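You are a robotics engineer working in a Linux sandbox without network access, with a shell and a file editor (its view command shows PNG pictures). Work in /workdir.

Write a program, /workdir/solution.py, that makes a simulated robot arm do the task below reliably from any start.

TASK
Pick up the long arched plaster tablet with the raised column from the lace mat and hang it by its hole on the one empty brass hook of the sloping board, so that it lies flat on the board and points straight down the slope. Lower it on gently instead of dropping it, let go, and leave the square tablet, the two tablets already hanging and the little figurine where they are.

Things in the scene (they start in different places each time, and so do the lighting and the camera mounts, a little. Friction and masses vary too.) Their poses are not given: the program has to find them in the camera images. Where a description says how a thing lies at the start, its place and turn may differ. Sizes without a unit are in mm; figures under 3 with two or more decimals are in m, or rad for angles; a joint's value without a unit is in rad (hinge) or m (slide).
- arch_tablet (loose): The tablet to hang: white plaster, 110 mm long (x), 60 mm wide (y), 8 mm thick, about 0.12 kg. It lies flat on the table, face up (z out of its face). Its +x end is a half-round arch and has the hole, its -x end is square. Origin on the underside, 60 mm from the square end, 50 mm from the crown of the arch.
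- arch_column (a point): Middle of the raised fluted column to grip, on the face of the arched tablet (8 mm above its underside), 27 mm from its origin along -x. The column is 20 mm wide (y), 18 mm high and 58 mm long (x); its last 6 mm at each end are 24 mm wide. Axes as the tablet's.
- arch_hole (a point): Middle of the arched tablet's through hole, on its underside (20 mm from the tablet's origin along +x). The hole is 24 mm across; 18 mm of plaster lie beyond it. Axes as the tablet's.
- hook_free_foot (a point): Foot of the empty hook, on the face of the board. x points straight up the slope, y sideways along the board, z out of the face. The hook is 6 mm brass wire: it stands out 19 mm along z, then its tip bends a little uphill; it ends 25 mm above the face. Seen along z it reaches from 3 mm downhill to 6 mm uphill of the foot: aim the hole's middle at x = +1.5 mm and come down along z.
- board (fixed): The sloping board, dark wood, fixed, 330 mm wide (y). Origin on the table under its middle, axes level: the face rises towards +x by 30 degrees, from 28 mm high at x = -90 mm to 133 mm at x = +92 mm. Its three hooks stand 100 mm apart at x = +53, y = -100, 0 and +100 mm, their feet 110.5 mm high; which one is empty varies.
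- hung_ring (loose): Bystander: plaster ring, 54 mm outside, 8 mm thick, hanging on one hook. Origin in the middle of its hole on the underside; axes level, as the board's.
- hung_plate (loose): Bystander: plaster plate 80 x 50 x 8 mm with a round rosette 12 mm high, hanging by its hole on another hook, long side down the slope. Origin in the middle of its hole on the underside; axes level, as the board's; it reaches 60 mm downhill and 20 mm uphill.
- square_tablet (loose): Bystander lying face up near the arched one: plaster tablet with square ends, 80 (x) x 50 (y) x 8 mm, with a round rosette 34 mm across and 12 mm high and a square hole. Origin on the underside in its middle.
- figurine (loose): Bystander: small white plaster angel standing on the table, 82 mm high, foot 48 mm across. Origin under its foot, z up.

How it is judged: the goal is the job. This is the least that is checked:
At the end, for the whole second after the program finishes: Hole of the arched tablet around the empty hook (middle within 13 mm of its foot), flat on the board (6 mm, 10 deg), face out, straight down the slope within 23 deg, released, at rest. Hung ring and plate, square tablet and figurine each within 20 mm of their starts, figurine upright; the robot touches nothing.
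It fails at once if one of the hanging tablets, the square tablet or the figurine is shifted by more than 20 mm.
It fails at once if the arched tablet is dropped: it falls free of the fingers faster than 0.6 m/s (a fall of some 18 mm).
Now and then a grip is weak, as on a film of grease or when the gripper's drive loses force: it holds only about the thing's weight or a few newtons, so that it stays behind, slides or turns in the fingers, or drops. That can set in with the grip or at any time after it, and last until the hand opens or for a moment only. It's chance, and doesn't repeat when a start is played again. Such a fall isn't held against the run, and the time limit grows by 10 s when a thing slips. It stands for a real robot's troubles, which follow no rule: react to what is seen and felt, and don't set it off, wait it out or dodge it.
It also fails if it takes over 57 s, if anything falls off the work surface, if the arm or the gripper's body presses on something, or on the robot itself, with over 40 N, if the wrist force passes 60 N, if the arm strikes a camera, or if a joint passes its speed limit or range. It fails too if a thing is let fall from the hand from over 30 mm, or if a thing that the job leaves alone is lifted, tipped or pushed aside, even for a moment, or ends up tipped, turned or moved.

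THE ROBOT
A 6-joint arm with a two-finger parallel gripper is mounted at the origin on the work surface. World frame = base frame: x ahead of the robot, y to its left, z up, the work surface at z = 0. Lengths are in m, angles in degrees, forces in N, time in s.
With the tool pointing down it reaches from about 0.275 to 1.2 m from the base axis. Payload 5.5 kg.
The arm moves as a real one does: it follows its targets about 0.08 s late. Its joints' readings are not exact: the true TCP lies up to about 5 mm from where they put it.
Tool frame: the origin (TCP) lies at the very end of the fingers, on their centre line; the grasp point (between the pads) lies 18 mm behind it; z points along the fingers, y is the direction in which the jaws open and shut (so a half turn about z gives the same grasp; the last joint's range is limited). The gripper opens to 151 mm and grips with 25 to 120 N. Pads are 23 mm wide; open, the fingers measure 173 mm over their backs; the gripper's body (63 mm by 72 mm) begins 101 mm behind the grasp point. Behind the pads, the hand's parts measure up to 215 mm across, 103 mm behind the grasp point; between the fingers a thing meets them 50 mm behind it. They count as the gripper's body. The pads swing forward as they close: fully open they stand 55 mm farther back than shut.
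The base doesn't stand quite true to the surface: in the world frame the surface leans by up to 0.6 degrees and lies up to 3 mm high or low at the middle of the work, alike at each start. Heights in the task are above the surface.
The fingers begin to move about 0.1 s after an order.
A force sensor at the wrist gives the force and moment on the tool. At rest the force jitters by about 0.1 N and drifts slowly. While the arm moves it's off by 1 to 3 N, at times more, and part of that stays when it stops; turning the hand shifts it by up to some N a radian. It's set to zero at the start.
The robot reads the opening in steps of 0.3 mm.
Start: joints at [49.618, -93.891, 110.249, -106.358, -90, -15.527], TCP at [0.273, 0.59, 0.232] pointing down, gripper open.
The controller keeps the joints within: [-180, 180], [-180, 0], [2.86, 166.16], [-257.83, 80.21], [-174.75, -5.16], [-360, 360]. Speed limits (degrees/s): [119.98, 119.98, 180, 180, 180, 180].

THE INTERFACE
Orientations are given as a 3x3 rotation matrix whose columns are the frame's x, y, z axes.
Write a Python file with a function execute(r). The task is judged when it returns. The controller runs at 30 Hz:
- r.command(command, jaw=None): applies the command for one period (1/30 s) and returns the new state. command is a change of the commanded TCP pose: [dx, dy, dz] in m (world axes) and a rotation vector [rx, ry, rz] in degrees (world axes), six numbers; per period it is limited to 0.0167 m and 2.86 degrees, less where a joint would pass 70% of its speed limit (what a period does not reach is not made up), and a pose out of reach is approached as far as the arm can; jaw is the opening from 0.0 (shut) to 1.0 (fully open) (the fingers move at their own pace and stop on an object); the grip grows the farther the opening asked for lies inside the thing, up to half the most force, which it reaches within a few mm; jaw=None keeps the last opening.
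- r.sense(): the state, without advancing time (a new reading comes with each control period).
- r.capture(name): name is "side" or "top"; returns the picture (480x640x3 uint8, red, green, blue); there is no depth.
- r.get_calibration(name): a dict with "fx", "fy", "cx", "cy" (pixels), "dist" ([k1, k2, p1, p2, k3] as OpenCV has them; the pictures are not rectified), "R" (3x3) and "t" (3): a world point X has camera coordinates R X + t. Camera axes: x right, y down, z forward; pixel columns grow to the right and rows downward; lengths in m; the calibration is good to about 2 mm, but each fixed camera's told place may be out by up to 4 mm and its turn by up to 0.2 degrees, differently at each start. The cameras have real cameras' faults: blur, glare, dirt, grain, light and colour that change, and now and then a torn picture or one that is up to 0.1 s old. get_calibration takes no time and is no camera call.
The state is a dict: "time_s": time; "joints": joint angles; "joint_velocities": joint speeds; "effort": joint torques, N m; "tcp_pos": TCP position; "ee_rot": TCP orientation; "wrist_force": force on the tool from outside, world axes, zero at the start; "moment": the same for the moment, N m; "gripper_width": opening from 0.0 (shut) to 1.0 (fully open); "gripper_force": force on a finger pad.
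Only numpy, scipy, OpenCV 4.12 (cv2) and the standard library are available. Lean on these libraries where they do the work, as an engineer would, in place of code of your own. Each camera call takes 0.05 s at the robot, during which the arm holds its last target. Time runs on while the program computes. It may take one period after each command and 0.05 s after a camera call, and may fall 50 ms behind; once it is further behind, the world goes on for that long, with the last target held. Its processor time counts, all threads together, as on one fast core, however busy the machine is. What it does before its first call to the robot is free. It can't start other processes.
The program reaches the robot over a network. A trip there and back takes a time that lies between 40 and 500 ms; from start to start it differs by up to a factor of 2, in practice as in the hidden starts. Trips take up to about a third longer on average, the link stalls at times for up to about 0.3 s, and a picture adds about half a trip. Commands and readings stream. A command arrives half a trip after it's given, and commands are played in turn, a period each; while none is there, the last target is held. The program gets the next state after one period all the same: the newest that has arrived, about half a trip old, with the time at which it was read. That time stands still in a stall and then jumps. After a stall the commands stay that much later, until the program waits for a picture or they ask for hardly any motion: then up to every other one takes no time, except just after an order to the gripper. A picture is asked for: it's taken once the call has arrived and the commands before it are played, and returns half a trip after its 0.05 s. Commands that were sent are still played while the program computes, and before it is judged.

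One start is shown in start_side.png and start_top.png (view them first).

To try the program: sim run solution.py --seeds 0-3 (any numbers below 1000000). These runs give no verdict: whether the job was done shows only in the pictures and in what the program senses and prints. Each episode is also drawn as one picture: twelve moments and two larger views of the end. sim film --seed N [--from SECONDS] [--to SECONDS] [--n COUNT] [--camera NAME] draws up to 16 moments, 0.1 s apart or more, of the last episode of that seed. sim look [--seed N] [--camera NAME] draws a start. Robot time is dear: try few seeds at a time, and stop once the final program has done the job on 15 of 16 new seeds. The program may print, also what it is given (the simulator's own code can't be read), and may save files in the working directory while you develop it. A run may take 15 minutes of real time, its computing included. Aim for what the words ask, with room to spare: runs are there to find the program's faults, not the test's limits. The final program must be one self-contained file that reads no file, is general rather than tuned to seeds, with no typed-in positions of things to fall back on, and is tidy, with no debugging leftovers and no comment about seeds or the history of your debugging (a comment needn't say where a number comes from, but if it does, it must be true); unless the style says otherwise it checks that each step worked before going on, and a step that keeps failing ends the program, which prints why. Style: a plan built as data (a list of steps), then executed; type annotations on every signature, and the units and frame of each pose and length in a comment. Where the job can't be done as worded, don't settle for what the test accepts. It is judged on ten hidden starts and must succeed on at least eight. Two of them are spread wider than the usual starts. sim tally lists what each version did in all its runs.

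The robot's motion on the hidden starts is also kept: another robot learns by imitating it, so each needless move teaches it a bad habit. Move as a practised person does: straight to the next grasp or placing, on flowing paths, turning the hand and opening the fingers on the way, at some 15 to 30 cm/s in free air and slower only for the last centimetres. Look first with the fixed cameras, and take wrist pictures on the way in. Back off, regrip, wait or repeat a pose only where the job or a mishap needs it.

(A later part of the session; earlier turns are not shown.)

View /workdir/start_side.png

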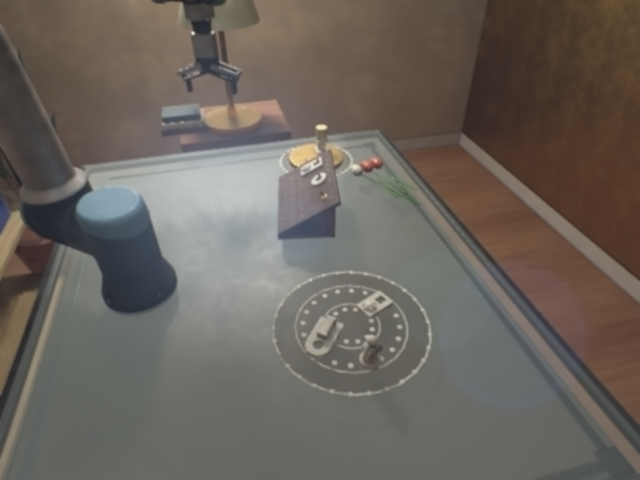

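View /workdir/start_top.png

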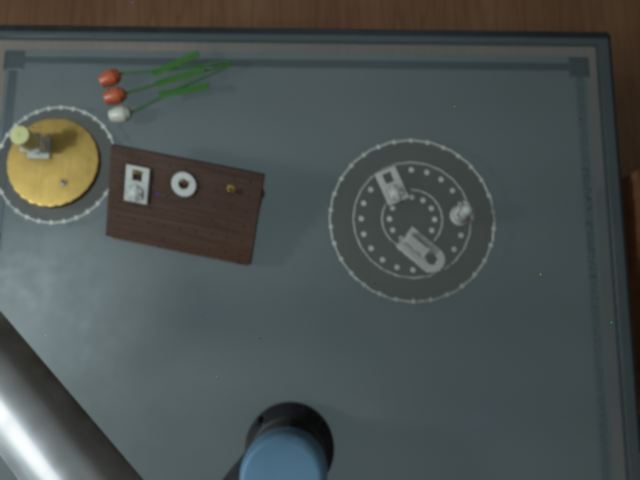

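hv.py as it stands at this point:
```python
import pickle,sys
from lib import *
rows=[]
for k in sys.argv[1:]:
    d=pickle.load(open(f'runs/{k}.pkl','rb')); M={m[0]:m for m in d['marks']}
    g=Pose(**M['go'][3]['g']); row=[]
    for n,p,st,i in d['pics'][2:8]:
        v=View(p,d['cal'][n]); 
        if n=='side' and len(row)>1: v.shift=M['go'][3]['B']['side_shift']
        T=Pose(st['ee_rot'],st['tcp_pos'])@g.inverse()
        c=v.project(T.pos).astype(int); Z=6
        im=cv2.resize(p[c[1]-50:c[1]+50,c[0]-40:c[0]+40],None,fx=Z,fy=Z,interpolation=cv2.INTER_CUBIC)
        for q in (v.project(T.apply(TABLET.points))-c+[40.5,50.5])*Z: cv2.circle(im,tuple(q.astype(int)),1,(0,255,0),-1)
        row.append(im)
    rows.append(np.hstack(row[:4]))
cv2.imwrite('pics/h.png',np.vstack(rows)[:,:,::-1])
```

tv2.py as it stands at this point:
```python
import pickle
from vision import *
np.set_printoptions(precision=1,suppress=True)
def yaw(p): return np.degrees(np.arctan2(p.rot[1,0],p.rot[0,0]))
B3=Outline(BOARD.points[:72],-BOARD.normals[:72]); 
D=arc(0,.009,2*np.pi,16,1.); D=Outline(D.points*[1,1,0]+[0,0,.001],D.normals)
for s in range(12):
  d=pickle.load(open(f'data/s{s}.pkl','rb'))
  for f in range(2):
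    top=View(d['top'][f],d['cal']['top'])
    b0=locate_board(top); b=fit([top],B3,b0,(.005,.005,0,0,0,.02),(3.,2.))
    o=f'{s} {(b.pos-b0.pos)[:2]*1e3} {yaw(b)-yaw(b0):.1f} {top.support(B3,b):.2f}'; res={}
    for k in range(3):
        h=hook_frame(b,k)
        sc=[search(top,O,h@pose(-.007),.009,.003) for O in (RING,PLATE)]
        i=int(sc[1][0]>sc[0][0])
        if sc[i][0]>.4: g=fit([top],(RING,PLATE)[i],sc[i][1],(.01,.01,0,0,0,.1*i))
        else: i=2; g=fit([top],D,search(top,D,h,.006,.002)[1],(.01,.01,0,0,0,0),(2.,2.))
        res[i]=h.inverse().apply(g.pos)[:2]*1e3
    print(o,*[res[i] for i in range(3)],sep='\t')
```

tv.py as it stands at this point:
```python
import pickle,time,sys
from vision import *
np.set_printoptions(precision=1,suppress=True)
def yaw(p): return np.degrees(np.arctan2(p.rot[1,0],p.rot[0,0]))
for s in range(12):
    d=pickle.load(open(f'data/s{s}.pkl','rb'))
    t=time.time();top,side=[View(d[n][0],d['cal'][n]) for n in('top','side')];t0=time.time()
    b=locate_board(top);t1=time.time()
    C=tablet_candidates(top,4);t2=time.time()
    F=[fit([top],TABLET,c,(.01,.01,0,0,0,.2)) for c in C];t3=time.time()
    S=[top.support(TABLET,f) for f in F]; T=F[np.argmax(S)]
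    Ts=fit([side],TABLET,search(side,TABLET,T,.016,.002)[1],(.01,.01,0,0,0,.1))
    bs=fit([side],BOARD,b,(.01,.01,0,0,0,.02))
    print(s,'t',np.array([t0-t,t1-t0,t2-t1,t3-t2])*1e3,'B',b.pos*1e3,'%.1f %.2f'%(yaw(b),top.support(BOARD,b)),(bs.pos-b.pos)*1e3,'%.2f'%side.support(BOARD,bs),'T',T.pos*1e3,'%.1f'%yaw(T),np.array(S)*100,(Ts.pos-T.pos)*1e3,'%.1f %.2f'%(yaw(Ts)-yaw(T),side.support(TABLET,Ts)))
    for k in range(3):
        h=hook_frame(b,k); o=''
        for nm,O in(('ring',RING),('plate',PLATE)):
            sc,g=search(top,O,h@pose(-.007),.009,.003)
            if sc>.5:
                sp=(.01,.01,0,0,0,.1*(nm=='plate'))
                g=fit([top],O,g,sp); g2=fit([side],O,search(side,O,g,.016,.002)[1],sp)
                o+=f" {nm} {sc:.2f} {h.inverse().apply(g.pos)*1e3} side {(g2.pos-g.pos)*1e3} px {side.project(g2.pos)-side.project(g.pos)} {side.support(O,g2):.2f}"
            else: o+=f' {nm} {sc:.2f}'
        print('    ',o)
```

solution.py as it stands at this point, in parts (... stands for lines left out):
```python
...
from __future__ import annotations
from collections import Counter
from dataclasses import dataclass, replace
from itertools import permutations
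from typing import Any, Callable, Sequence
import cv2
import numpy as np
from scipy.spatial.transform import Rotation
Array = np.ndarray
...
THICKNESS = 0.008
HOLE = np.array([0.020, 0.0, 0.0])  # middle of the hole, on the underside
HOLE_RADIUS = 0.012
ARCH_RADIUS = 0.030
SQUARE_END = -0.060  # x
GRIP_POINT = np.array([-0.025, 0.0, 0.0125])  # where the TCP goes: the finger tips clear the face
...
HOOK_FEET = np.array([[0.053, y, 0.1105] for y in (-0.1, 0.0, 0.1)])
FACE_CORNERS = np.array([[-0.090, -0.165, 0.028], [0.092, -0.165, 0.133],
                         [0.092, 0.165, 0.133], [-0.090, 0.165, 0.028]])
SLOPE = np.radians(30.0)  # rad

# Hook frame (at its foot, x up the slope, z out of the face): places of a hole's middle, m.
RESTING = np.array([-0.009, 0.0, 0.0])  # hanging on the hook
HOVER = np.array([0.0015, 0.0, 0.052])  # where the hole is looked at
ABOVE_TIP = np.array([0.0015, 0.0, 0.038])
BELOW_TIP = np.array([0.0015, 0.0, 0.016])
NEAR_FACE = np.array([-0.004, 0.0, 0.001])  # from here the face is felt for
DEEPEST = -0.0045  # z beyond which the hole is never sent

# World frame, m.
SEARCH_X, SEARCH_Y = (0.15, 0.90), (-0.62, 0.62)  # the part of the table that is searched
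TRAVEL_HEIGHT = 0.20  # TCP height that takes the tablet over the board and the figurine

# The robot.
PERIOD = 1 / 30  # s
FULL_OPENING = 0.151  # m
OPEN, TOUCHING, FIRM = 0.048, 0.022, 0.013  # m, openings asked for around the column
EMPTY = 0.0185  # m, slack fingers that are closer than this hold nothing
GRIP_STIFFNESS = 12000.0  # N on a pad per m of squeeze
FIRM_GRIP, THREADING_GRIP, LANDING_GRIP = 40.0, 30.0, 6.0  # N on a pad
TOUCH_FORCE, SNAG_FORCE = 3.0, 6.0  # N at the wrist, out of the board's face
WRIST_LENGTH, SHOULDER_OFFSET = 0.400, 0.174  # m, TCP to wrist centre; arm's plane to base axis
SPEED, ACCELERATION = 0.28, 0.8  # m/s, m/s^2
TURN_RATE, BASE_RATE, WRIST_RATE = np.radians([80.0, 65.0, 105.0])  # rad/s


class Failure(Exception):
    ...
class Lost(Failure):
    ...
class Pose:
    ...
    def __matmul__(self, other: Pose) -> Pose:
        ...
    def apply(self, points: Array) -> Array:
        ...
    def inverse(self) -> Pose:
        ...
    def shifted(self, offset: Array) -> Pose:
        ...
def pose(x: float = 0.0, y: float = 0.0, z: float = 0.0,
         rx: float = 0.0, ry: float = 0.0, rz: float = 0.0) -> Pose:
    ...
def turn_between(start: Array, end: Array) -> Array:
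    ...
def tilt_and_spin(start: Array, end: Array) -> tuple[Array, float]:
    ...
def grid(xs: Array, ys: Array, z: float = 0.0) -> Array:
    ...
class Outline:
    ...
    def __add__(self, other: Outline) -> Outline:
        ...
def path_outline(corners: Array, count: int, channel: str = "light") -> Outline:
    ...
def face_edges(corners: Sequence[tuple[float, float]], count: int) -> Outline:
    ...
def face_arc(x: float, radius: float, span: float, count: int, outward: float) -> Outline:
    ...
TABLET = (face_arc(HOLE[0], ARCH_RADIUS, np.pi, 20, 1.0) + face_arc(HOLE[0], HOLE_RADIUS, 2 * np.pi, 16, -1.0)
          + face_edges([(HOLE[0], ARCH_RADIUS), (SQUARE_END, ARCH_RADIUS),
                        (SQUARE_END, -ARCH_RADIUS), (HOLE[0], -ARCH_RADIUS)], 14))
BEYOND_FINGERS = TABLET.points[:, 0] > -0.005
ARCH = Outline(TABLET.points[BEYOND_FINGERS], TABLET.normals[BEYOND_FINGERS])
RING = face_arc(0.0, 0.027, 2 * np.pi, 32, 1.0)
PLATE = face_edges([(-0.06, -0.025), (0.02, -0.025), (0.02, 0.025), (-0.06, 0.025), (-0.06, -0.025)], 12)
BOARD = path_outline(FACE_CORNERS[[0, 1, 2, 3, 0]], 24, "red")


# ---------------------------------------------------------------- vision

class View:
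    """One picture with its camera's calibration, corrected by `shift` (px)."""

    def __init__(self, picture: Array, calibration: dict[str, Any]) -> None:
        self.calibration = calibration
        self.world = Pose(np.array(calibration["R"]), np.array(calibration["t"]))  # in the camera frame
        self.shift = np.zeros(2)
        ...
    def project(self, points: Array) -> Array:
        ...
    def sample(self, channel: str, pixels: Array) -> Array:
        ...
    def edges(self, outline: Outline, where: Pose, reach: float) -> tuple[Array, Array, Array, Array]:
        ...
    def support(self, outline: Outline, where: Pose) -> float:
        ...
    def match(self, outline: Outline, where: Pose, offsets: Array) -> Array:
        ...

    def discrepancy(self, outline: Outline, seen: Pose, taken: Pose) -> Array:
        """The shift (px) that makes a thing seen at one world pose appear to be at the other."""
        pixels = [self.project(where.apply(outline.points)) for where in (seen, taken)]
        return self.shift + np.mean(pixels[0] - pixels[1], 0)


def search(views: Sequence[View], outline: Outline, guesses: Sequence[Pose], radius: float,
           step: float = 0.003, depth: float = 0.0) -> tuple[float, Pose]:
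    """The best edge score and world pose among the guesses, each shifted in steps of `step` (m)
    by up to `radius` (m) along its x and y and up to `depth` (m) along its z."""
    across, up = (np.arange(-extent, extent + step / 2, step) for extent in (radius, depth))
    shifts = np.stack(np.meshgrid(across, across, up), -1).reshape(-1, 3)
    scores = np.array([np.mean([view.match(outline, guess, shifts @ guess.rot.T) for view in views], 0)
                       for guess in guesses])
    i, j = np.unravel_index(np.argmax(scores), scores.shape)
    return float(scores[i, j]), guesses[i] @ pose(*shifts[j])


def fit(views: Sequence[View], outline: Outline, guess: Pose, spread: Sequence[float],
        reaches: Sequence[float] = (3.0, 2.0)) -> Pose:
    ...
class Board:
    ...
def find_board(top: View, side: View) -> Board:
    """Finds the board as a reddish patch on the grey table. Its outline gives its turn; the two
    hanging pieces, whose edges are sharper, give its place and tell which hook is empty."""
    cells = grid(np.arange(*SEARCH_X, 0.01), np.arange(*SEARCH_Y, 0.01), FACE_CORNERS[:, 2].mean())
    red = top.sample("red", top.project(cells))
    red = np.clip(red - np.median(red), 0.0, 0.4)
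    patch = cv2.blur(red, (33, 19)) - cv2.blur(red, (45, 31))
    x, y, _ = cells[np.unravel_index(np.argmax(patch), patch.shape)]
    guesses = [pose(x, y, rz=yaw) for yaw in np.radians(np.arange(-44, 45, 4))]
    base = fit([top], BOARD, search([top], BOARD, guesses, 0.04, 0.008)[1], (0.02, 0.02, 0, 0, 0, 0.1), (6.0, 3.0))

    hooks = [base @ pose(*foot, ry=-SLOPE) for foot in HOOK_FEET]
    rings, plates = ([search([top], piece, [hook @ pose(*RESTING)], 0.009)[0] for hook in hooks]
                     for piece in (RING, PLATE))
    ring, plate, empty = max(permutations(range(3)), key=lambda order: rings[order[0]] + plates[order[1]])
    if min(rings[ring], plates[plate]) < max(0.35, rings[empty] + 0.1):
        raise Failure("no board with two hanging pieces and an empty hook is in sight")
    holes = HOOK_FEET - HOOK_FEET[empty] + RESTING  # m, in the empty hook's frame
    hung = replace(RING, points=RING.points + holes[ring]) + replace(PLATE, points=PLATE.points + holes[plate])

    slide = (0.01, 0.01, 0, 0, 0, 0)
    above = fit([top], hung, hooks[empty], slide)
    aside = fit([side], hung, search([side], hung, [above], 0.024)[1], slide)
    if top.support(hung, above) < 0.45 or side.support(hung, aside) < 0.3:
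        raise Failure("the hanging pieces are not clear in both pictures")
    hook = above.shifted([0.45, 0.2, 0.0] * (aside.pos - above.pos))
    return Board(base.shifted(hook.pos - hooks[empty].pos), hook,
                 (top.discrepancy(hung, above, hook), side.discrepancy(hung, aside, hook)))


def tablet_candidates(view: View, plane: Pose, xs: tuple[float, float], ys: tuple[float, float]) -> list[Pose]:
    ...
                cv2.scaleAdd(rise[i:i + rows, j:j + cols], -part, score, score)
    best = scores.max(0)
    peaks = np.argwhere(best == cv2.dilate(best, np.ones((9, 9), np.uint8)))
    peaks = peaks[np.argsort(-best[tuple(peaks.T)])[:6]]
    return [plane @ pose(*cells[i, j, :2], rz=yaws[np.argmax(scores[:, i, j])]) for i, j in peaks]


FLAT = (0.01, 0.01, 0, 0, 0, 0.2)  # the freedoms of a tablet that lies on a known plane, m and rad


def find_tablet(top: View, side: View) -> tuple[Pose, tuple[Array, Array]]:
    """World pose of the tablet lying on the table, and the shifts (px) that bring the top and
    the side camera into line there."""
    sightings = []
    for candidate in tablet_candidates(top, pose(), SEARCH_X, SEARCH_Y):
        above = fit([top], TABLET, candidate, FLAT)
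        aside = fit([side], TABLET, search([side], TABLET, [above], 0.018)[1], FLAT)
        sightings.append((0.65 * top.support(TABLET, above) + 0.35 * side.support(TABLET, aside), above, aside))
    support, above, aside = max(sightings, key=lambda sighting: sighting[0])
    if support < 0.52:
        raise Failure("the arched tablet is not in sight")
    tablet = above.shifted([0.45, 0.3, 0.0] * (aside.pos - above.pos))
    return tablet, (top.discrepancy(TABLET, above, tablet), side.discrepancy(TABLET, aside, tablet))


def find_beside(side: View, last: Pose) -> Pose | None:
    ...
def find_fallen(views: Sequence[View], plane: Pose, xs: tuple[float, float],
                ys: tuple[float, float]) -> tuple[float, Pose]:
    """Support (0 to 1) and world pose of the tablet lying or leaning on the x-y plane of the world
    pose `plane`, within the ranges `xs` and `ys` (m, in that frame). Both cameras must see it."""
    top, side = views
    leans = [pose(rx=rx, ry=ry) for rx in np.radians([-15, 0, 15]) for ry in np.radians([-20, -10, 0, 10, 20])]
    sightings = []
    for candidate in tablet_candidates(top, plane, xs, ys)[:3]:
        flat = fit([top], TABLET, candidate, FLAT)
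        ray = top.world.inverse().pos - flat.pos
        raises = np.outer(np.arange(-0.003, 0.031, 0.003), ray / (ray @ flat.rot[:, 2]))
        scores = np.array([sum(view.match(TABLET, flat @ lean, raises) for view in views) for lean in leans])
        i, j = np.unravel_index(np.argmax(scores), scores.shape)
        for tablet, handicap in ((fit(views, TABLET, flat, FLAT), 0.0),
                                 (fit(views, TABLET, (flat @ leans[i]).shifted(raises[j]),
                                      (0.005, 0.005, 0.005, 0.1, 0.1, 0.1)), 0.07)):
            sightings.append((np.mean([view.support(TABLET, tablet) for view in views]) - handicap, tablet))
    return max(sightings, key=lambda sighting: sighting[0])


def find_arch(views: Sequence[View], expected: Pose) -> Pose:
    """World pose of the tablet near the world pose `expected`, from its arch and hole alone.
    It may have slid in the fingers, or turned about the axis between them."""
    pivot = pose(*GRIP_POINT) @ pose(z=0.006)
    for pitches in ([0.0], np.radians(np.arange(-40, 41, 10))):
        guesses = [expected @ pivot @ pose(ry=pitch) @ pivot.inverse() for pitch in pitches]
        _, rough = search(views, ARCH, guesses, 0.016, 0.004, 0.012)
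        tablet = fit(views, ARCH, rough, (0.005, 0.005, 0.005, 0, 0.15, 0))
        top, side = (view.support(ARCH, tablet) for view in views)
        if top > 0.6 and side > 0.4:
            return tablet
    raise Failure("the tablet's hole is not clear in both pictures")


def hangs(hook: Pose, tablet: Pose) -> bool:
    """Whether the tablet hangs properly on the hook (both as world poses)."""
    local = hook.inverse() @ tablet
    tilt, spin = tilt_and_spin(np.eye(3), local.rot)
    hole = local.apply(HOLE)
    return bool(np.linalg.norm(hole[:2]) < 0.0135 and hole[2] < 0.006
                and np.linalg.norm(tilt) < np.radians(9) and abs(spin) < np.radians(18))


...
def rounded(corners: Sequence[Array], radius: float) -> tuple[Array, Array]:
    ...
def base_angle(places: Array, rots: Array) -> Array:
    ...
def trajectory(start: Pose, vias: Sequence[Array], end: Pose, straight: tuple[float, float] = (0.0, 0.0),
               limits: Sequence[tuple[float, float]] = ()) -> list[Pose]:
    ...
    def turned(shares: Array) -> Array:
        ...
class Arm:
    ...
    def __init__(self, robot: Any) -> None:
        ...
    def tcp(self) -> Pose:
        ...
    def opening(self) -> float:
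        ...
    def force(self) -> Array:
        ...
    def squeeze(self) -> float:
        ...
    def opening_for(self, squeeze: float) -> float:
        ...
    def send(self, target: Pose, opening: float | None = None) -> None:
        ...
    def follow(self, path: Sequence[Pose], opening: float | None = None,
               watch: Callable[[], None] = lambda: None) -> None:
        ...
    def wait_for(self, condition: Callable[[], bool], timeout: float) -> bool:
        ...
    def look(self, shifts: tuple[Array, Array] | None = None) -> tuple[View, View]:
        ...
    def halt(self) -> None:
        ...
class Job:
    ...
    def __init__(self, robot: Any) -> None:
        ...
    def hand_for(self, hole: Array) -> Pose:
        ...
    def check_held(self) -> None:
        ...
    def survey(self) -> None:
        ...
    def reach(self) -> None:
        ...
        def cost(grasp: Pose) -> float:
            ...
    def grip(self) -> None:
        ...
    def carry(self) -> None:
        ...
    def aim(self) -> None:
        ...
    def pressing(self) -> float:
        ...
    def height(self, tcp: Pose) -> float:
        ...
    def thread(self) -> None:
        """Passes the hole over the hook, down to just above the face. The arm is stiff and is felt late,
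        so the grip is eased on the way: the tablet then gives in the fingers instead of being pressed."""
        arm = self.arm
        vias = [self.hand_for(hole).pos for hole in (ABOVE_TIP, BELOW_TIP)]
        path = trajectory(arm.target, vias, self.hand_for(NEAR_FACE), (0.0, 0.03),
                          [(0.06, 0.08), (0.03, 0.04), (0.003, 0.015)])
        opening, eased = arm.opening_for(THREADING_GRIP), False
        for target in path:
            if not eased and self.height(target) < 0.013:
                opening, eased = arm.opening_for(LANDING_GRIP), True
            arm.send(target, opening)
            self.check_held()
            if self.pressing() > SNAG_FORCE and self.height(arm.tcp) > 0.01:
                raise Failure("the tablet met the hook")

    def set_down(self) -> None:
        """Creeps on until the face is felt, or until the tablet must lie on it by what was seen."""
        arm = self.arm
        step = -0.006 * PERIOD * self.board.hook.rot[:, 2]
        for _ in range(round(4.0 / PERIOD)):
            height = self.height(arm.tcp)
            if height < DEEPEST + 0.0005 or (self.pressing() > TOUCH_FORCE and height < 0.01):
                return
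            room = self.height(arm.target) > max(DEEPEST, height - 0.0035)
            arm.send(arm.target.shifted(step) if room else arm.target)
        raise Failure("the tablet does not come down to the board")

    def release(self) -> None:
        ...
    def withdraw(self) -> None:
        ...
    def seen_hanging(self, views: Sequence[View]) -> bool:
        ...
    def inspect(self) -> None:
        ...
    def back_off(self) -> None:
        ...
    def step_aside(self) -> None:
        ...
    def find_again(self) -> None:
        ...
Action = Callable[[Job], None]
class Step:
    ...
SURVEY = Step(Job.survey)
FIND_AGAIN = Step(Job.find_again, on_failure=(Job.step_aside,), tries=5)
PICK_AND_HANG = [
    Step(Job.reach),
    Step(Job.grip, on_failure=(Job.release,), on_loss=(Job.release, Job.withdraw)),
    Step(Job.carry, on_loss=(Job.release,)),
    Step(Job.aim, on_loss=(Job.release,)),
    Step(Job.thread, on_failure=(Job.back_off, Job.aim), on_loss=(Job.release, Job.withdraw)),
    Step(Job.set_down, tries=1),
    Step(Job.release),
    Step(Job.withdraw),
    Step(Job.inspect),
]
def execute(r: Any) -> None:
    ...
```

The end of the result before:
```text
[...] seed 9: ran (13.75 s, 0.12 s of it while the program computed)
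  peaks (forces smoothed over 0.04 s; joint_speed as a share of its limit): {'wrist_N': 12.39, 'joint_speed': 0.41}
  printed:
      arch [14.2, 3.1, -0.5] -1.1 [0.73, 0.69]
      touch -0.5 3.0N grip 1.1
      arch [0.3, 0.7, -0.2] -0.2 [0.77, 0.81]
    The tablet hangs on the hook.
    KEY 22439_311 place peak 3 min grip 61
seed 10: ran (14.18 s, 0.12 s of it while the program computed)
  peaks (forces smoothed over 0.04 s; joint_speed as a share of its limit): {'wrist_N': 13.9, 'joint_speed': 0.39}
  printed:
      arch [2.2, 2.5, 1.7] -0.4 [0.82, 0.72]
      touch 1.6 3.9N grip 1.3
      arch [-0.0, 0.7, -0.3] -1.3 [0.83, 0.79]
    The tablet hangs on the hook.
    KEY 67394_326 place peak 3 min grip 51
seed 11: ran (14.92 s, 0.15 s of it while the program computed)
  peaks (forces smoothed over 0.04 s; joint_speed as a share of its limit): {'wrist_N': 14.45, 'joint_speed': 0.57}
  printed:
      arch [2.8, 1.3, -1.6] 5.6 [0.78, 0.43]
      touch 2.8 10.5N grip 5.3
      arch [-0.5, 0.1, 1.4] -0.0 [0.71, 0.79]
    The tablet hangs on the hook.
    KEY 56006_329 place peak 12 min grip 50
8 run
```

```bash
cd /workdir; cat > an.py <<'E'
import pickle,sys,numpy as np
np.set_printoptions(precision=1,suppress=True,linewidth=200)
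for k in sys.argv[1:]:
    d=pickle.load(open(f'runs/{k}.pkl','rb')); L=d['log']; M={m[0]:m for m in d['marks']}
    print(k,[(m[0],m[1],m[2]) for m in d['marks']])
    i0=M['thread'][1]
    z=-L[-1][2]['ee_rot'][:,2]; y=np.cross(z,[1,0,0]);y/=np.linalg.norm(y); R=np.c_[np.cross(y,z),y,z]
    cmd=np.cumsum([l[0][:3] for l in L],0)
    for i in list(range(i0,M['withdraw'][1],3)):
        s=L[i][2]
        print(i,'%.2f'%s['time_s'],(cmd[i]-cmd[i0-1])@R*1e3,(s['tcp_pos']-L[i0][2]['tcp_pos'])@R*1e3,s['wrist_force']@R,'%.2f'%((L[i][1] or 0)*151),'%.1f %.1f'%(s['gripper_width']*151,s['gripper_force']))
E
python3 an.py 73955_293 58903_325 56006_329
cat > hv.py <<'E'
import pickle,sys
from solution import *
rows=[]
for k in sys.argv[1:]:
    d=pickle.load(open(f'runs/{k}.pkl','rb')); row=[]
    B=find_board(*[View(p,d['cal'][n]) for n,p,_,_ in d['pics'][:2]])
    V=[View(p,d['cal'][n]) for n,p,_,_ in d['pics'][2:4]]; V[0].shift,V[1].shift=B.shifts
    e=B.hook@pose(*HOVER-HOLE)
    _,rough=search(V,ARCH,[e],.016,.004,.012); T=fit(V,ARCH,rough,(0.005, 0.005, 0.005, 0, 0.15, 0))
    print(k,e.inverse().apply(T.pos)*1e3,[v.support(ARCH,T) for v in V],B.shifts)
    for v,(n,p,st,i) in zip(V,d['pics'][2:4]):
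        c=v.project(e.pos).astype(int); Z=6
        im=cv2.resize(p[c[1]-40:c[1]+40,c[0]-40:c[0]+40],None,fx=Z,fy=Z,interpolation=cv2.INTER_CUBIC)
        for q in (v.project(T.apply(TABLET.points))-c+[40.5,40.5])*Z: cv2.circle(im,tuple(q.astype(int)),1,(0,160,0),-1)
        row.append(im)
    rows.append(np.hstack(row))
if len(rows)%2: rows.append(rows[0]*0)
cv2.imwrite('pics/h.png',np.vstack([np.hstack(rows[i:i+2]) for i in range(0,len(rows),2)])[:,:,::-1])
E
python3 hv.py 507_251 56006_329 22439_311 58903_325 73955_293 76688_278
```

View /workdir/pics/h.png

```text
73955_293 [('survey', 0, 0.0), ('reach', 0, 0.6083), ('grip', 130, 4.9333), ('carry', 151, 5.6417), ('aim', 219, 7.875), ('thread', 224, 8.6917), ('set_down', 263, 10.0), ('release', 265, 10.0667), ('withdraw', 275, 10.4), ('inspect', 293, 10.9917)]
224 8.74 [-0.   0.  -0.4] [0. 0. 0.] [ 0.2  0.3 -1.3] 17.91 15.3 61.3
227 8.83 [-0.7  0.1 -6.5] [ 0. -0.  0.] [ 0.2  0.4 -1. ] 17.91 15.3 61.3
230 8.94 [ -1.5   0.1 -14.4] [ 0.1 -0.  -0.5] [ 0.2  0.4 -0.6] 17.91 15.3 61.3
233 9.04 [ -1.9   0.2 -22.3] [-0.1 -0.1 -5.1] [ 0.4 -0.1 -0.1] 17.91 18.2 27.9
236 9.13 [ -2.2   0.2 -27.9] [ -1.    0.  -12.1] [ 0.7 -0.2 -0.7] 17.91 18.2 27.8
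239 9.21 [ -2.3   0.2 -31.9] [ -1.6   0.1 -18.1] [ 0.5  0.3 -0.6] 17.91 18.2 27.8
242 9.33 [ -2.6   0.3 -35.8] [ -2.3   0.2 -26.6] [ 0.2  0.2 -1.5] 17.91 18.2 27.8
245 9.44 [ -3.1   0.4 -39.8] [ -2.4   0.2 -31.2] [ 0.4  0.3 -1.1] 17.91 18.2 27.8
248 9.53 [ -3.9   0.5 -43.6] [ -2.5   0.2 -34.4] [ 0.5 -0.1 -1.1] 19.97 18.2 27.8
251 9.64 [ -5.1   0.8 -47.4] [ -3.    0.3 -39. ] [ 0.7  0.  -1.1] 19.97 18.2 27.8
254 9.72 [ -6.5   1.  -51.1] [ -3.6   0.5 -42.2] [ 0.2  0.2 -1.2] 19.97 18.2 27.8
257 9.83 [ -7.4   1.2 -53.4] [ -4.7   0.7 -46.4] [ 0.7  0.2 -1.3] 19.97 20.0 0.9
260 9.94 [ -7.9   1.3 -54.8] [ -6.1   1.  -50.4] [ 0.5  0.1 -0.7] 19.97 20.0 0.7
263 10.03 [ -8.1   1.4 -55.7] [ -7.2   1.2 -52.9] [-0.2  0.2 -1.1] 0.00 20.0 0.8
266 10.12 [ -8.2   1.4 -55.9] [ -7.5   1.2 -54.2] [1.  0.5 3. ] 0.00 20.0 1.6
269 10.22 [ -8.2   1.4 -55.9] [ -7.6   1.3 -55.2] [1.4 0.7 3.2] 0.00 20.0 1.8
272 10.34 [ -8.2   1.4 -55.9] [ -7.7   1.3 -55.6] [ 0.9 -0.2 -0.1] 0.00 21.5 0.0
58903_325 [('survey', 0, 0.0), ('reach', 0, 0.575), ('grip', 137, 5.125), ('carry', 159, 5.875), ('aim', 248, 8.8417), ('thread', 253, 9.6833), ('set_down', 292, 10.975), ('release', 295, 11.0833), ('withdraw', 307, 11.475), ('inspect', 325, 12.0667)]
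253 9.72 [-0.1 -0.  -0.4] [0. 0. 0.] [-1.5 -0.9 -1.3] 17.89 15.3 61.0
256 9.81 [-1.8 -0.2 -6.2] [ 0. -0.  0.] [-1.4 -0.8 -1.1] 17.89 15.3 61.0
259 9.89 [ -3.7  -0.5 -13.9] [ 0.   0.  -0.1] [-1.6 -0.8 -0.5] 17.89 15.3 61.0
262 10.02 [ -4.8  -0.6 -21.7] [-0.6 -0.1 -3.1] [-0.9 -0.3  0.1] 17.89 18.2 28.4
265 10.12 [ -5.1  -0.7 -26.9] [-2.4 -0.3 -9.7] [-1.5 -0.6 -0.5] 17.89 18.2 28.3
268 10.22 [ -5.2  -0.7 -30.8] [ -4.2  -0.6 -17.5] [-1.4 -0.7 -0.7] 17.89 18.2 28.3
271 10.32 [ -5.5  -0.6 -34.7] [ -5.2  -0.7 -24.4] [-2.1 -0.8 -1.5] 17.89 18.2 28.3
274 10.43 [ -6.   -0.6 -38.6] [ -5.3  -0.7 -29.1] [-2.  -0.6 -1.1] 17.89 18.2 28.3
277 10.48 [ -6.8  -0.6 -42.5] [ -5.3  -0.6 -31.4] [-1.5 -0.1 -1. ] 20.01 18.2 28.3
280 10.60 [ -8.   -0.5 -46.2] [ -5.6  -0.6 -35.9] [-1.5 -0.7 -0.9] 20.01 18.2 28.3
283 10.72 [ -9.4  -0.4 -49.9] [ -6.3  -0.6 -39.7] [-1.7 -0.8 -0.6] 20.01 18.2 28.3
286 10.82 [-10.3  -0.4 -52.3] [ -6.9  -0.6 -42.8] [-1.5 -0.4 -0.9] 20.01 18.7 21.2
289 10.92 [-10.8  -0.4 -53.6] [ -8.   -0.5 -46.4] [-1.8 -0.4 -0.4] 20.01 20.0 0.9
292 11.01 [-11.1  -0.4 -54.3] [ -9.2  -0.4 -49.7] [-1.2 -0.2  1.4] 0.00 20.0 0.7
295 11.12 [-11.1  -0.4 -54.5] [ -9.9  -0.4 -52.2] [-0.5 -0.8  2.6] 48.00 20.0 1.2
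298 11.22 [-11.1  -0.4 -54.5] [-10.3  -0.4 -53.5] [-0.  -0.6  2.8] 0.00 20.0 1.4
301 11.32 [-11.1  -0.4 -54.5] [-10.5  -0.4 -54.1] [-0.4 -0.8  3.1] 0.00 20.0 1.5
304 11.43 [-11.1  -0.4 -54.5] [-10.5  -0.4 -54.3] [-0.7 -0.6  0.6] 0.00 21.5 0.0
56006_329 [('survey', 0, 0.0), ('reach', 0, 0.825), ('grip', 124, 4.9417), ('carry', 148, 5.7583), ('aim', 248, 9.0917), ('thread', 253, 10.1583), ('set_down', 292, 11.4417), ('release', 298, 11.6667), ('withdraw', 311, 12.1), ('inspect', 329, 12.6833)]
253 10.18 [-0.1 -0.  -0.4] [0. 0. 0.] [-0.7  0.6 -0.7] 17.42 14.8 61.6
256 10.28 [-2.  -0.  -6.1] [-0.  0.  0.] [-0.7  0.5 -0.9] 17.42 14.8 61.6
259 10.38 [ -4.2   0.  -13.6] [0. 0. 0.] [-0.7  0.6 -0.9] 17.42 14.8 61.6
262 10.49 [ -5.7   0.1 -21.2] [-0.1  0.  -0.4] [-0.4  0.7 -0.1] 17.42 14.8 61.6
265 10.59 [ -6.3   0.2 -26.2] [-0.8 -0.  -4.2] [ 0.6  0.  -0.4] 17.42 17.6 31.0
268 10.68 [ -6.7   0.3 -30.1] [ -2.9  -0.1 -10.8] [-0.4  0.6 -0.4] 17.42 17.6 31.0
271 10.80 [ -7.3   0.4 -33.9] [ -5.3   0.1 -19.8] [-1.3  0.6 -1.2] 17.42 17.6 31.0
274 10.87 [ -8.1   0.6 -37.8] [ -6.4   0.2 -23.9] [-1.7  0.7 -1.5] 17.42 17.6 31.0
277 11.00 [ -9.2   0.9 -41.5] [ -6.9   0.3 -29.1] [-0.9  0.7 -0.9] 19.72 17.6 31.0
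280 11.08 [-10.6   1.2 -45.1] [ -7.2   0.4 -32.3] [-1.   0.3 -0.9] 19.72 17.6 31.0
283 11.20 [-12.3   1.6 -48.6] [ -7.9   0.6 -36.7] [-0.9  0.5 -1. ] 19.72 17.6 31.0
286 11.27 [-13.3   1.8 -50.9] [ -8.6   0.7 -39.2] [-0.5  0.4 -1.3] 19.72 17.6 31.0
289 11.40 [-14.    1.9 -52.2] [-10.2   1.1 -44.1] [-1.   0.3 -1. ] 19.72 19.7 3.9
292 11.47 [-14.3   2.  -52.8] [-11.4   1.4 -46.8] [-0.8  0.5 -1. ] 0.00 19.7 3.8
295 11.56 [-14.3   2.  -52.8] [-12.7   1.6 -49.5] [-1.1  0.4 -1.4] 0.00 19.7 3.8
298 11.69 [-14.3   2.  -53. ] [-13.    1.8 -51.5] [-0.  -0.5 10.1] 48.00 19.7 5.4
301 11.80 [-14.3   2.  -53. ] [-13.1   1.8 -52.3] [ 0.7 -1.  10.6] 0.00 19.7 5.6
304 11.90 [-14.3   2.  -53. ] [-13.1   1.8 -52.4] [ 0.1 -1.2 11.5] 0.00 19.7 5.7
307 11.98 [-14.3   2.  -53. ] [-13.1   1.8 -52.5] [ 0.3 -1.4 10.7] 0.00 19.7 5.7
310 12.10 [-14.3   2.  -53. ] [-13.8   1.9 -52.8] [-0.3  0.5  0.6] 0.00 28.8 0.0
507_251 [4.32499025 1.96336837 0.66214922] [0.7694800643965608, 0.36212624735935034] (array([0.04262617, 0.04642724]), array([ 0.01119537, -0.11817858]))
56006_329 [2.59826185 1.32346281 0.08892448] [0.7727211505458874, 0.4301355873759137] (array([-0.39625409,  0.90684109]), array([ 0.89827478, -0.47046209]))
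22439_311 [14.05029789  3.08758018 -0.90430833] [0.7291121668276077, 0.6938184493479732] (array([ 0.39996263, -1.85398832]), array([-2.03090425,  0.88488545]))
58903_325 [4.3787231  0.77492898 3.16675205] [0.7872956639659965, 0.7318600184638338] (array([-0.11847547,  0.43915283]), array([ 0.55505612, -0.24193776]))
73955_293 [1.37469376 0.25448756 4.066111  ] [0.8062333811779635, 0.6673228737802599] (array([-0.08672062, -0.04378703]), array([0.03830814, 0.16592581]))
76688_278 [ 2.91902682  1.84747897 -0.21578674] [0.8079065994916523, 0.7041738455631437] (array([ 0.17890553, -0.37568355]), array([-0.51017628,  0.20556902]))
```

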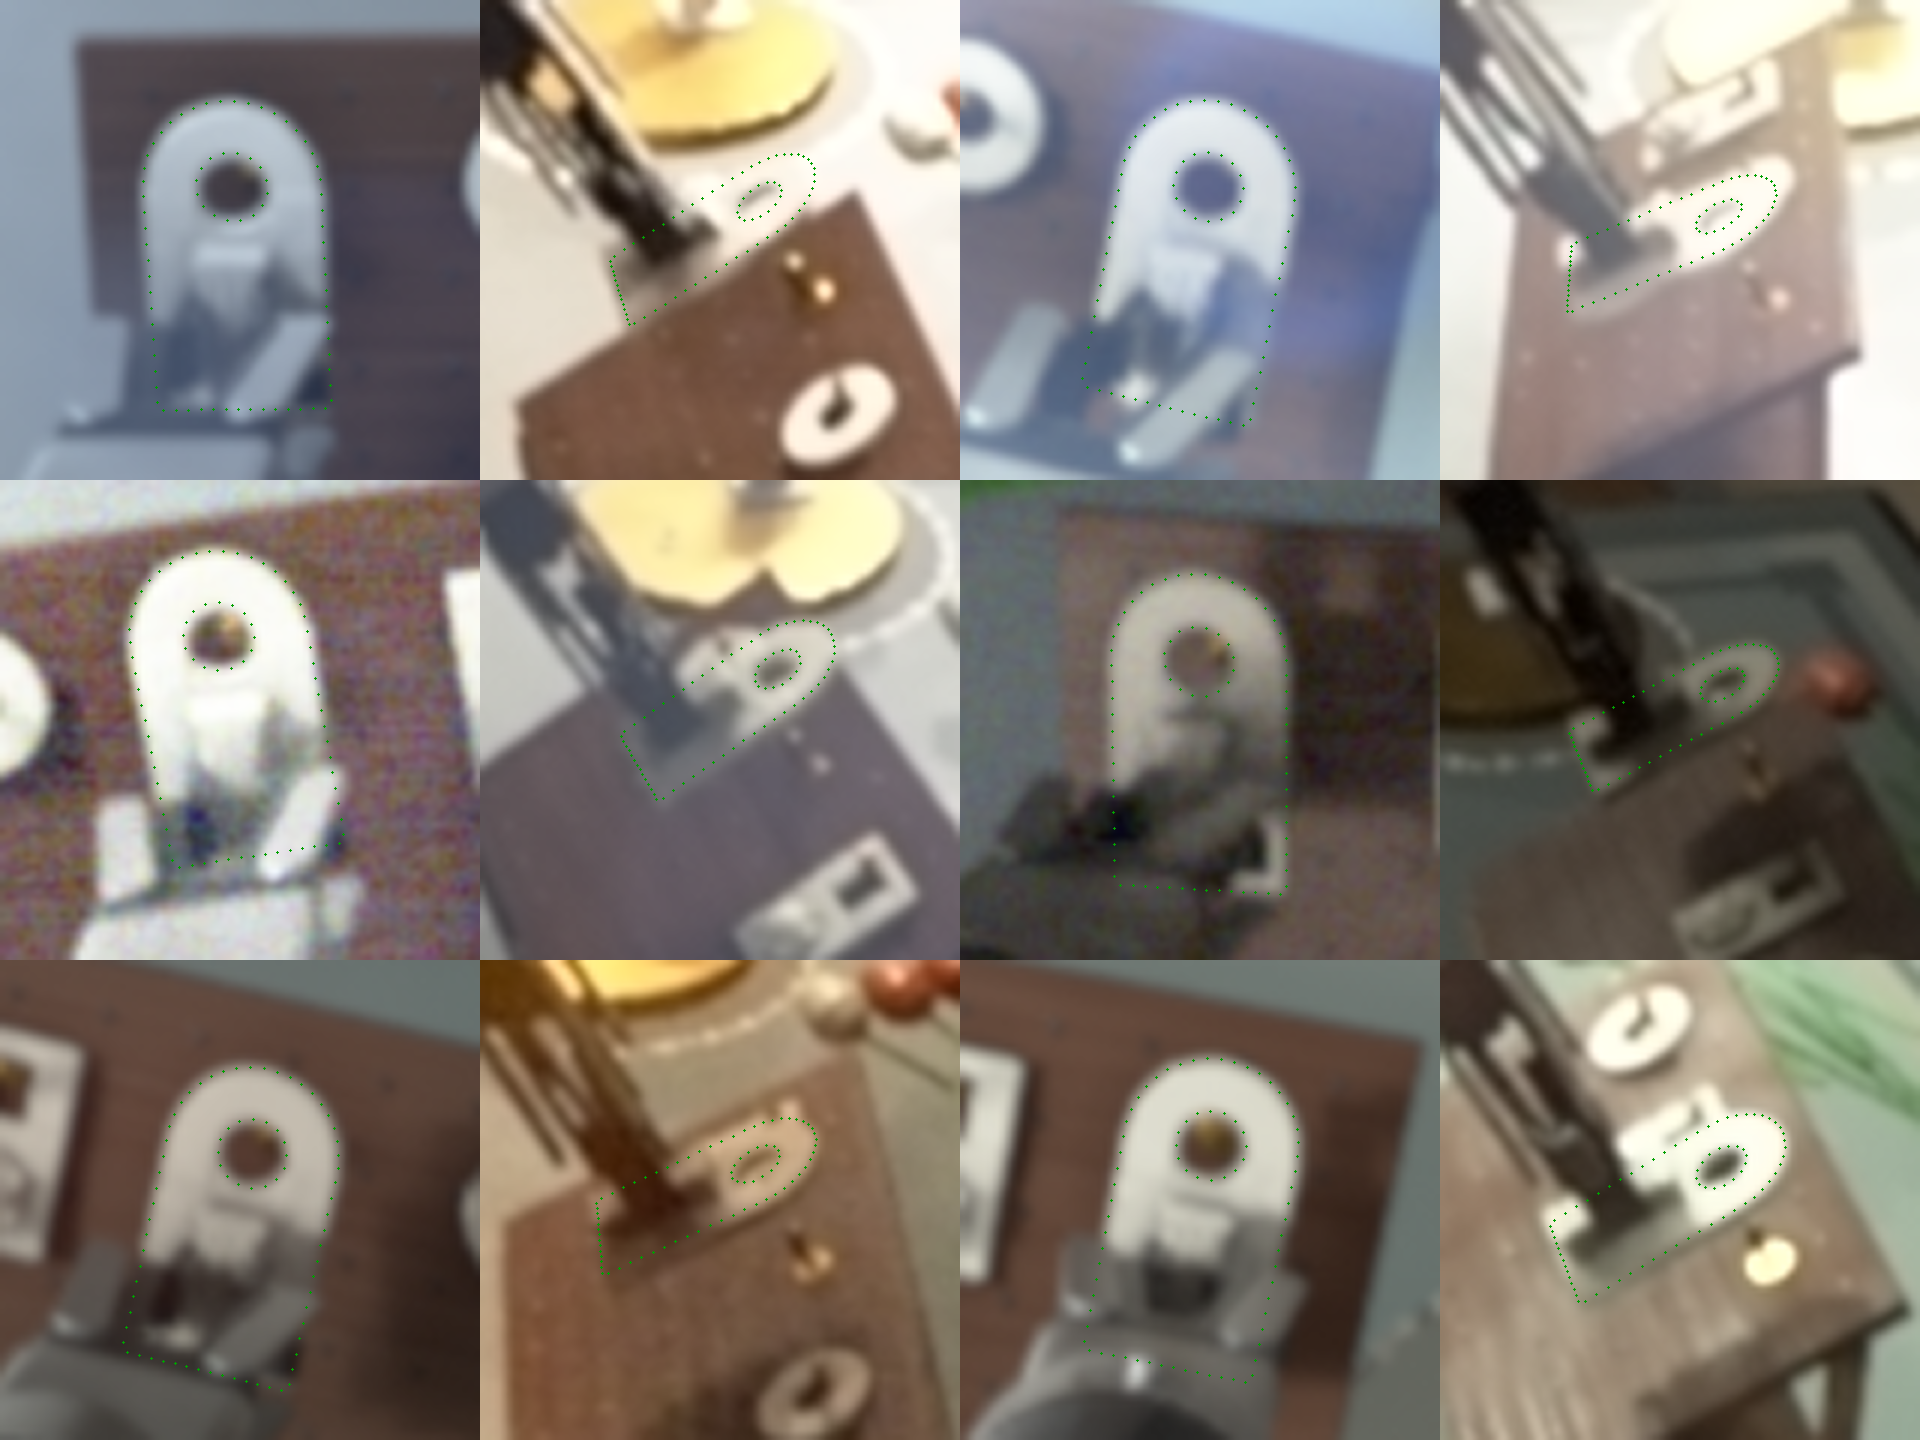

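```bash
cd /workdir; cat > ed.py <<'E'
class Ed:
    def __init__(s): s.s=open('solution.py').read()
    def rep(s,a,b):
        assert s.s.count(a)==1,(s.s.count(a),a)
        s.s=s.s.replace(a,b)
    def between(s,a,b,t):
        i=s.s.index(a); j=s.s.index(b,i); s.s=s.s[:i]+t+s.s[j:]
    def save(s): open('solution.py','w').write(s.s)
E
python3 - <<'E'
from ed import Ed
e=Ed()
e.between("def find_arch(","def hangs(",'''def along_sight(view: View, where: Pose, rises: Array) -> Array:
    """Offsets (m, world) towards the camera that raise the world pose `where` by `rises` (m) along its z."""
    ray = view.world.inverse().pos - where.pos
    return np.outer(rises, ray / (ray @ where.rot[:, 2]))


def find_arch(views: Sequence[View], expected: Pose) -> Pose:
    """World pose of the tablet near the world pose `expected`, from its arch and hole alone. The top
    camera places it across its face. The side camera, unless it sees white on white, adds its height
    and whether it has turned about the axis between the fingers."""
    top, side = views
    pivot = pose(*GRIP_POINT) @ pose(z=0.007)
    rises = np.arange(-0.012, 0.0121, 0.002)
    sightings = []
    for pitch in np.radians([0, -12, 12, -25, 25]):
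        guess = expected @ pivot @ pose(ry=pitch) @ pivot.inverse()
        above = fit([top], ARCH, search([top], ARCH, [guess], 0.024, 0.004)[1], SLIDE)
        offsets = along_sight(top, above, rises)
        rough = above.shifted(offsets[np.argmax(side.match(ARCH, above, offsets) - 10.0 * np.abs(rises))])
        tablet = fit(views, ARCH, rough, (0.005, 0.005, 0.005, 0, 0.1 if pitch else 0.015, 0))
        supports = [view.support(ARCH, tablet) for view in views]
        if supports[1] > (0.45 if pitch else 0.3):
            sightings.append((sum(supports) - (0.08 if pitch else 0.0), tablet))
        elif not pitch:
            sightings.append((top.support(ARCH, above) + 0.3, above))
        if not pitch and min(supports) > 0.7:
            break
    _, tablet = max(sightings, key=lambda sighting: sighting[0])
    if top.support(ARCH, tablet) < 0.55:
        raise Failure("the tablet's hole is not clear in the top picture")
    return tablet


''')
e.rep('''        ray = top.world.inverse().pos - flat.pos
        raises = np.outer(np.arange(-0.003, 0.031, 0.003), ray / (ray @ flat.rot[:, 2]))
''','''        raises = along_sight(top, flat, np.arange(-0.003, 0.031, 0.003))
''')
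e.rep('''    slide = (0.01, 0.01, 0, 0, 0, 0)
''','')
e.s=e.s.replace(", slide)",", SLIDE)")
e.rep('''FLAT = (0.01, 0.01, 0, 0, 0, 0.2)  # the freedoms of a tablet that lies on a known plane, m and rad


''','')
e.rep('''24, "red")
''','''24, "red")

# How far a thing on a known plane may be from a guess, along (m) and about (rad) its own axes.
SLIDE = (0.01, 0.01, 0, 0, 0, 0)
FLAT = (0.01, 0.01, 0, 0, 0, 0.2)
''')
e.between("def search(","def fit(",'''def search(view: View, outline: Outline, guesses: Sequence[Pose], radius: float,
           step: float = 0.003) -> tuple[float, Pose]:
    """The best edge score and world pose among the guesses, each shifted along its own x and y
    by up to `radius` (m) in steps of `step` (m)."""
    span = np.arange(-radius, radius + step / 2, step)
    shifts = grid(span, span).reshape(-1, 3)
    scores = np.array([view.match(outline, guess, shifts @ guess.rot.T) for guess in guesses])
    i, j = np.unravel_index(np.argmax(scores), scores.shape)
    return float(scores[i, j]), guesses[i] @ pose(*shifts[j])


''')
e.s=e.s.replace("search([top],","search(top,").replace("search([side],","search(side,")
e.rep("12000.0","14000.0"); e.rep("40.0, 30.0, 6.0","40.0, 30.0, 8.0"); e.rep("= 3.0, 6.0","= 2.0, 6.0")
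e.rep("[-0.004, 0.0, 0.001]","[-0.004, 0.0, 0.002]"); e.rep("-0.0045 ","-0.005 ")
e.rep("self.height(target) < 0.013","self.height(target) < 0.015")
e.rep("TOUCH_FORCE and height < 0.01)","TOUCH_FORCE and height < 0.007)")
e.save()
E
cat > ta.py <<'E'
import pickle,glob,time
from solution import *
np.set_printoptions(precision=1,suppress=True)
for k in sorted(glob.glob('runs/*.pkl')):
    d=pickle.load(open(k,'rb'))
    B=find_board(*[View(p,d['cal'][n]) for n,p,_,_ in d['pics'][:2]])
    V=[View(p,d['cal'][n]) for n,p,_,_ in d['pics'][2:4]]; V[0].shift,V[1].shift=B.shifts
    e=B.hook@pose(*HOVER-HOLE); t=time.time()
    try: T=find_arch(V,e)
    except Failure as f: print(k,f); continue
    print(k,(e.inverse().apply(T.apply(HOLE))-HOLE)*1e3,np.degrees(turn_between(e.rot,T.rot)@T.rot),np.round([v.support(ARCH,T) for v in V],2)*100,round(time.time()-t,3))
E
python3 ta.py; cat solution.py rec.py > dev.py; sim run dev.py --seeds 12-23 | grep -v drawn
```

```text
runs/18385.pkl [6.9 6.3 2.3] [ 0.  -0.1 -0. ] [79. 62.] 0.086
runs/22439_311.pkl [13.9  3.1 -0.5] [-0.  -0.1  0. ] [73. 70.] 0.02
runs/2888.pkl [ 0.6  5.3 -1.8] [-0.  -0.1  0. ] [80. 64.] 0.065
runs/34602.pkl [ 7.5 -0.4  0.7] [-0.  -0.1  0. ] [80. 78.] 0.017
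runs/39782.pkl [ 6.9  3.5 -5.4] [-0.   0.4  0. ] [82. 75.] 0.018
runs/507_251.pkl [4.1 2.  1. ] [ 0.  -0.1 -0. ] [78. 36.] 0.075
runs/56006_329.pkl [ 3.6  1.2 -1.5] [0.  0.3 0. ] [79. 39.] 0.077
runs/58903_325.pkl [4.5 0.8 2.6] [-0.   0.1  0. ] [79. 73.] 0.014
runs/67394_326.pkl [1.8 2.5 1.3] [ 0.  -0.1  0. ] [81. 72.] 0.02
runs/70332_298.pkl [ 4.9 -0.9  0.8] [-0.  0.  0.] [81. 74.] 0.018
runs/73955_293.pkl [1.7 0.2 3.5] [-0.   0.1  0. ] [81. 65.] 0.067
runs/76688_278.pkl [2.7 1.8 0.6] [-0.  -0.2  0. ] [80. 71.] 0.016
seed 12: ran (14.76 s, 0.14 s of it while the program computed)
  peaks (forces smoothed over 0.04 s; joint_speed as a share of its limit): {'wrist_N': 23.08, 'joint_speed': 0.57}
  printed:
      arch [2.2, 5.1, 3.8] 0.4 [0.78, 0.7]
      touch 1.4 3.8N grip 9.4
      arch [0.1, 0.1, 0.3] 0.1 [0.78, 0.77]
    The tablet hangs on the hook.
    KEY 52137_328 place peak 24 min grip 58
seed 13: ran (14.78 s, 0.16 s of it while the program computed)
  peaks (forces smoothed over 0.04 s; joint_speed as a share of its limit): {'wrist_N': 25.33, 'joint_speed': 0.36}
  printed:
      arch [10.6, 4.5, 1.8] 0.1 [0.79, 0.72]
      touch 1.2 2.8N grip 9.5
      arch [-0.3, 0.6, -0.1] 0.1 [0.82, 0.81]
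    The tablet hangs on the hook.
    KEY 34317_326 place peak 25 min grip 58
seed 14: ran (13.45 s, 0.14 s of it while the program computed)
  peaks (forces smoothed over 0.04 s; joint_speed as a share of its limit): {'wrist_N': 27.19, 'joint_speed': 0.45}
  printed:
      arch [0.7, 5.0, 0.9] 0.1 [0.8, 0.38]
      touch -1.6 6.7N grip 10.2
      arch [-0.4, -0.2, -0.3] -0.1 [0.82, 0.8]
    The tablet hangs on the hook.
    KEY 59229_305 place peak 28 min grip 61
seed 15: ran (15.25 s, 0.21 s of it while the program computed)
  peaks (forces smoothed over 0.04 s; joint_speed as a share of its limit): {'wrist_N': 22.8, 'joint_speed': 0.48}
  printed:
      arch [1.3, 4.2, 2.9] -0.0 [0.79, 0.62]
      touch 0.1 3.4N grip 9.2
      arch [-0.2, 0.2, -0.7] 0.1 [0.78, 0.81]
    The tablet hangs on the hook.
    KEY 42917_335 place peak 23 min grip 58
seed 16: ran (13.74 s, 0.18 s of it while the program computed)
  peaks (forces smoothed over 0.04 s; joint_speed as a share of its limit): {'wrist_N': 22.37, 'joint_speed': 0.49}
  printed:
      arch [6.3, -1.0, 1.4] 0.1 [0.78, 0.69]
      touch -0.7 2.3N grip 10.4
      arch [-0.2, -0.6, -0.0] 0.2 [0.81, 0.78]
    The tablet hangs on the hook.
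    KEY 77006_314 place peak 23 min grip 48
seed 17: ran (14.84 s, 0.13 s of it while the program computed)
  peaks (forces smoothed over 0.04 s; joint_speed as a share of its limit): {'wrist_N': 21.62, 'joint_speed': 0.54}
  printed:
      arch [-0.1, 4.6, 2.5] -0.3 [0.82, 0.64]
      touch -0.3 4.1N grip 9.4
      arch [-0.2, -1.2, 0.1] -0.2 [0.83, 0.75]
    The tablet hangs on the hook.
    KEY 30506_340 place peak 22 min grip 61
seed 18: ran (13.24 s, 0.12 s of it while the program computed)
  peaks (forces smoothed over 0.04 s; joint_speed as a share of its limit): {'wrist_N': 25.99, 'joint_speed': 0.53}
  printed:
      arch [11.2, 4.0, 1.7] 0.1 [0.76, 0.65]
      touch 1.6 3.1N grip 11.9
      arch [-0.0, 0.4, 0.7] 0.2 [0.79, 0.74]
    The tablet hangs on the hook.
    KEY 39100_294 place peak 27 min grip 60
seed 19: ran (14.16 s, 0.22 s of it while the program computed)
  peaks (forces smoothed over 0.04 s; joint_speed as a share of its limit): {'wrist_N': 23.38, 'joint_speed': 0.4}
  printed:
      arch [-0.7, 5.9, 1.4] 0.2 [0.82, 0.65]
      touch 0.9 2.4N grip 10.0
      arch [-0.5, 0.2, -0.1] -0.0 [0.83, 0.81]
    The tablet hangs on the hook.
    KEY 51900_303 place peak 23 min grip 61
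seed 20: ran (14.79 s, 0.31 s of it while the program computed)
  peaks (forces smoothed over 0.04 s; joint_speed as a share of its limit): {'wrist_N': 22.43, 'joint_speed': 0.43}
  printed:
      arch [3.0, -1.1, 1.4] -0.0 [0.81, 0.62]
      touch -0.7 9.2N grip 11.8
      arch [-0.9, 0.3, -1.0] -0.1 [0.81, 0.8]
    The tablet hangs on the hook.
    KEY 60948_323 place peak 24 min grip 61
seed 21: ran (12.85 s, 0.31 s of it while the program computed)
  peaks (forces smoothed over 0.04 s; joint_speed as a share of its limit): {'wrist_N': 23.37, 'joint_speed': 0.57}
  printed:
      arch [1.9, 5.5, 1.3] 0.1 [0.81, 0.66]
      touch 1.5 3.9N grip 9.9
      arch [0.1, 0.1, 0.2] 0.0 [0.83, 0.82]
    The tablet hangs on the hook.
    KEY 28883_280 place peak 23 min grip 61
seed 22: ran (15.23 s, 0.15 s of it while the program computed)
  peaks (forces smoothed over 0.04 s; joint_speed as a share of its limit): {'wrist_N': 24.6, 'joint_speed': 0.49}
  printed:
      arch [3.6, 1.2, 1.7] 0.0 [0.81, 0.78]
      touch -0.5 4.9N grip 9.7
      arch [-0.3, 0.3, -0.6] -0.2 [0.82, 0.79]
    The tablet hangs on the hook.
    KEY 56657_339 place peak 25 min grip 61
seed 23: ran (18.12 s, 0.47 s of it while the program computed)
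  peaks (forces smoothed over 0.04 s; joint_speed as a share of its limit): {'wrist_N': 21.81, 'joint_speed': 0.46}
  printed:
    carry: the tablet slipped out of the fingers
      fallen 0.28 [563.5, 278.6, 110.5] [-20.7, -29.3, -14.0]
      fallen 0.42 [435.1, -237.5, 0.0] [0.0, 0.0, 58.3]
    carry: the tablet slipped out of the fingers
      fallen 0.31 [568.0, 282.0, 97.8] [-19.0, -42.1, -18.9]
      fallen 0.34 [576.7, 213.0, 0.0] [0.0, 0.0, -36.6]
      arch [3.3, -0.8, 2.0] -0.1 [0.81, 0.69]
      touch 0.7 2.8N grip 10.0
      arch [-0.1, 0.1, 0.1] -0.0 [0.83, 0.82]
    The tablet hangs on the hook.
    KEY 54246_407 place peak 24 min grip 61
12 run
```

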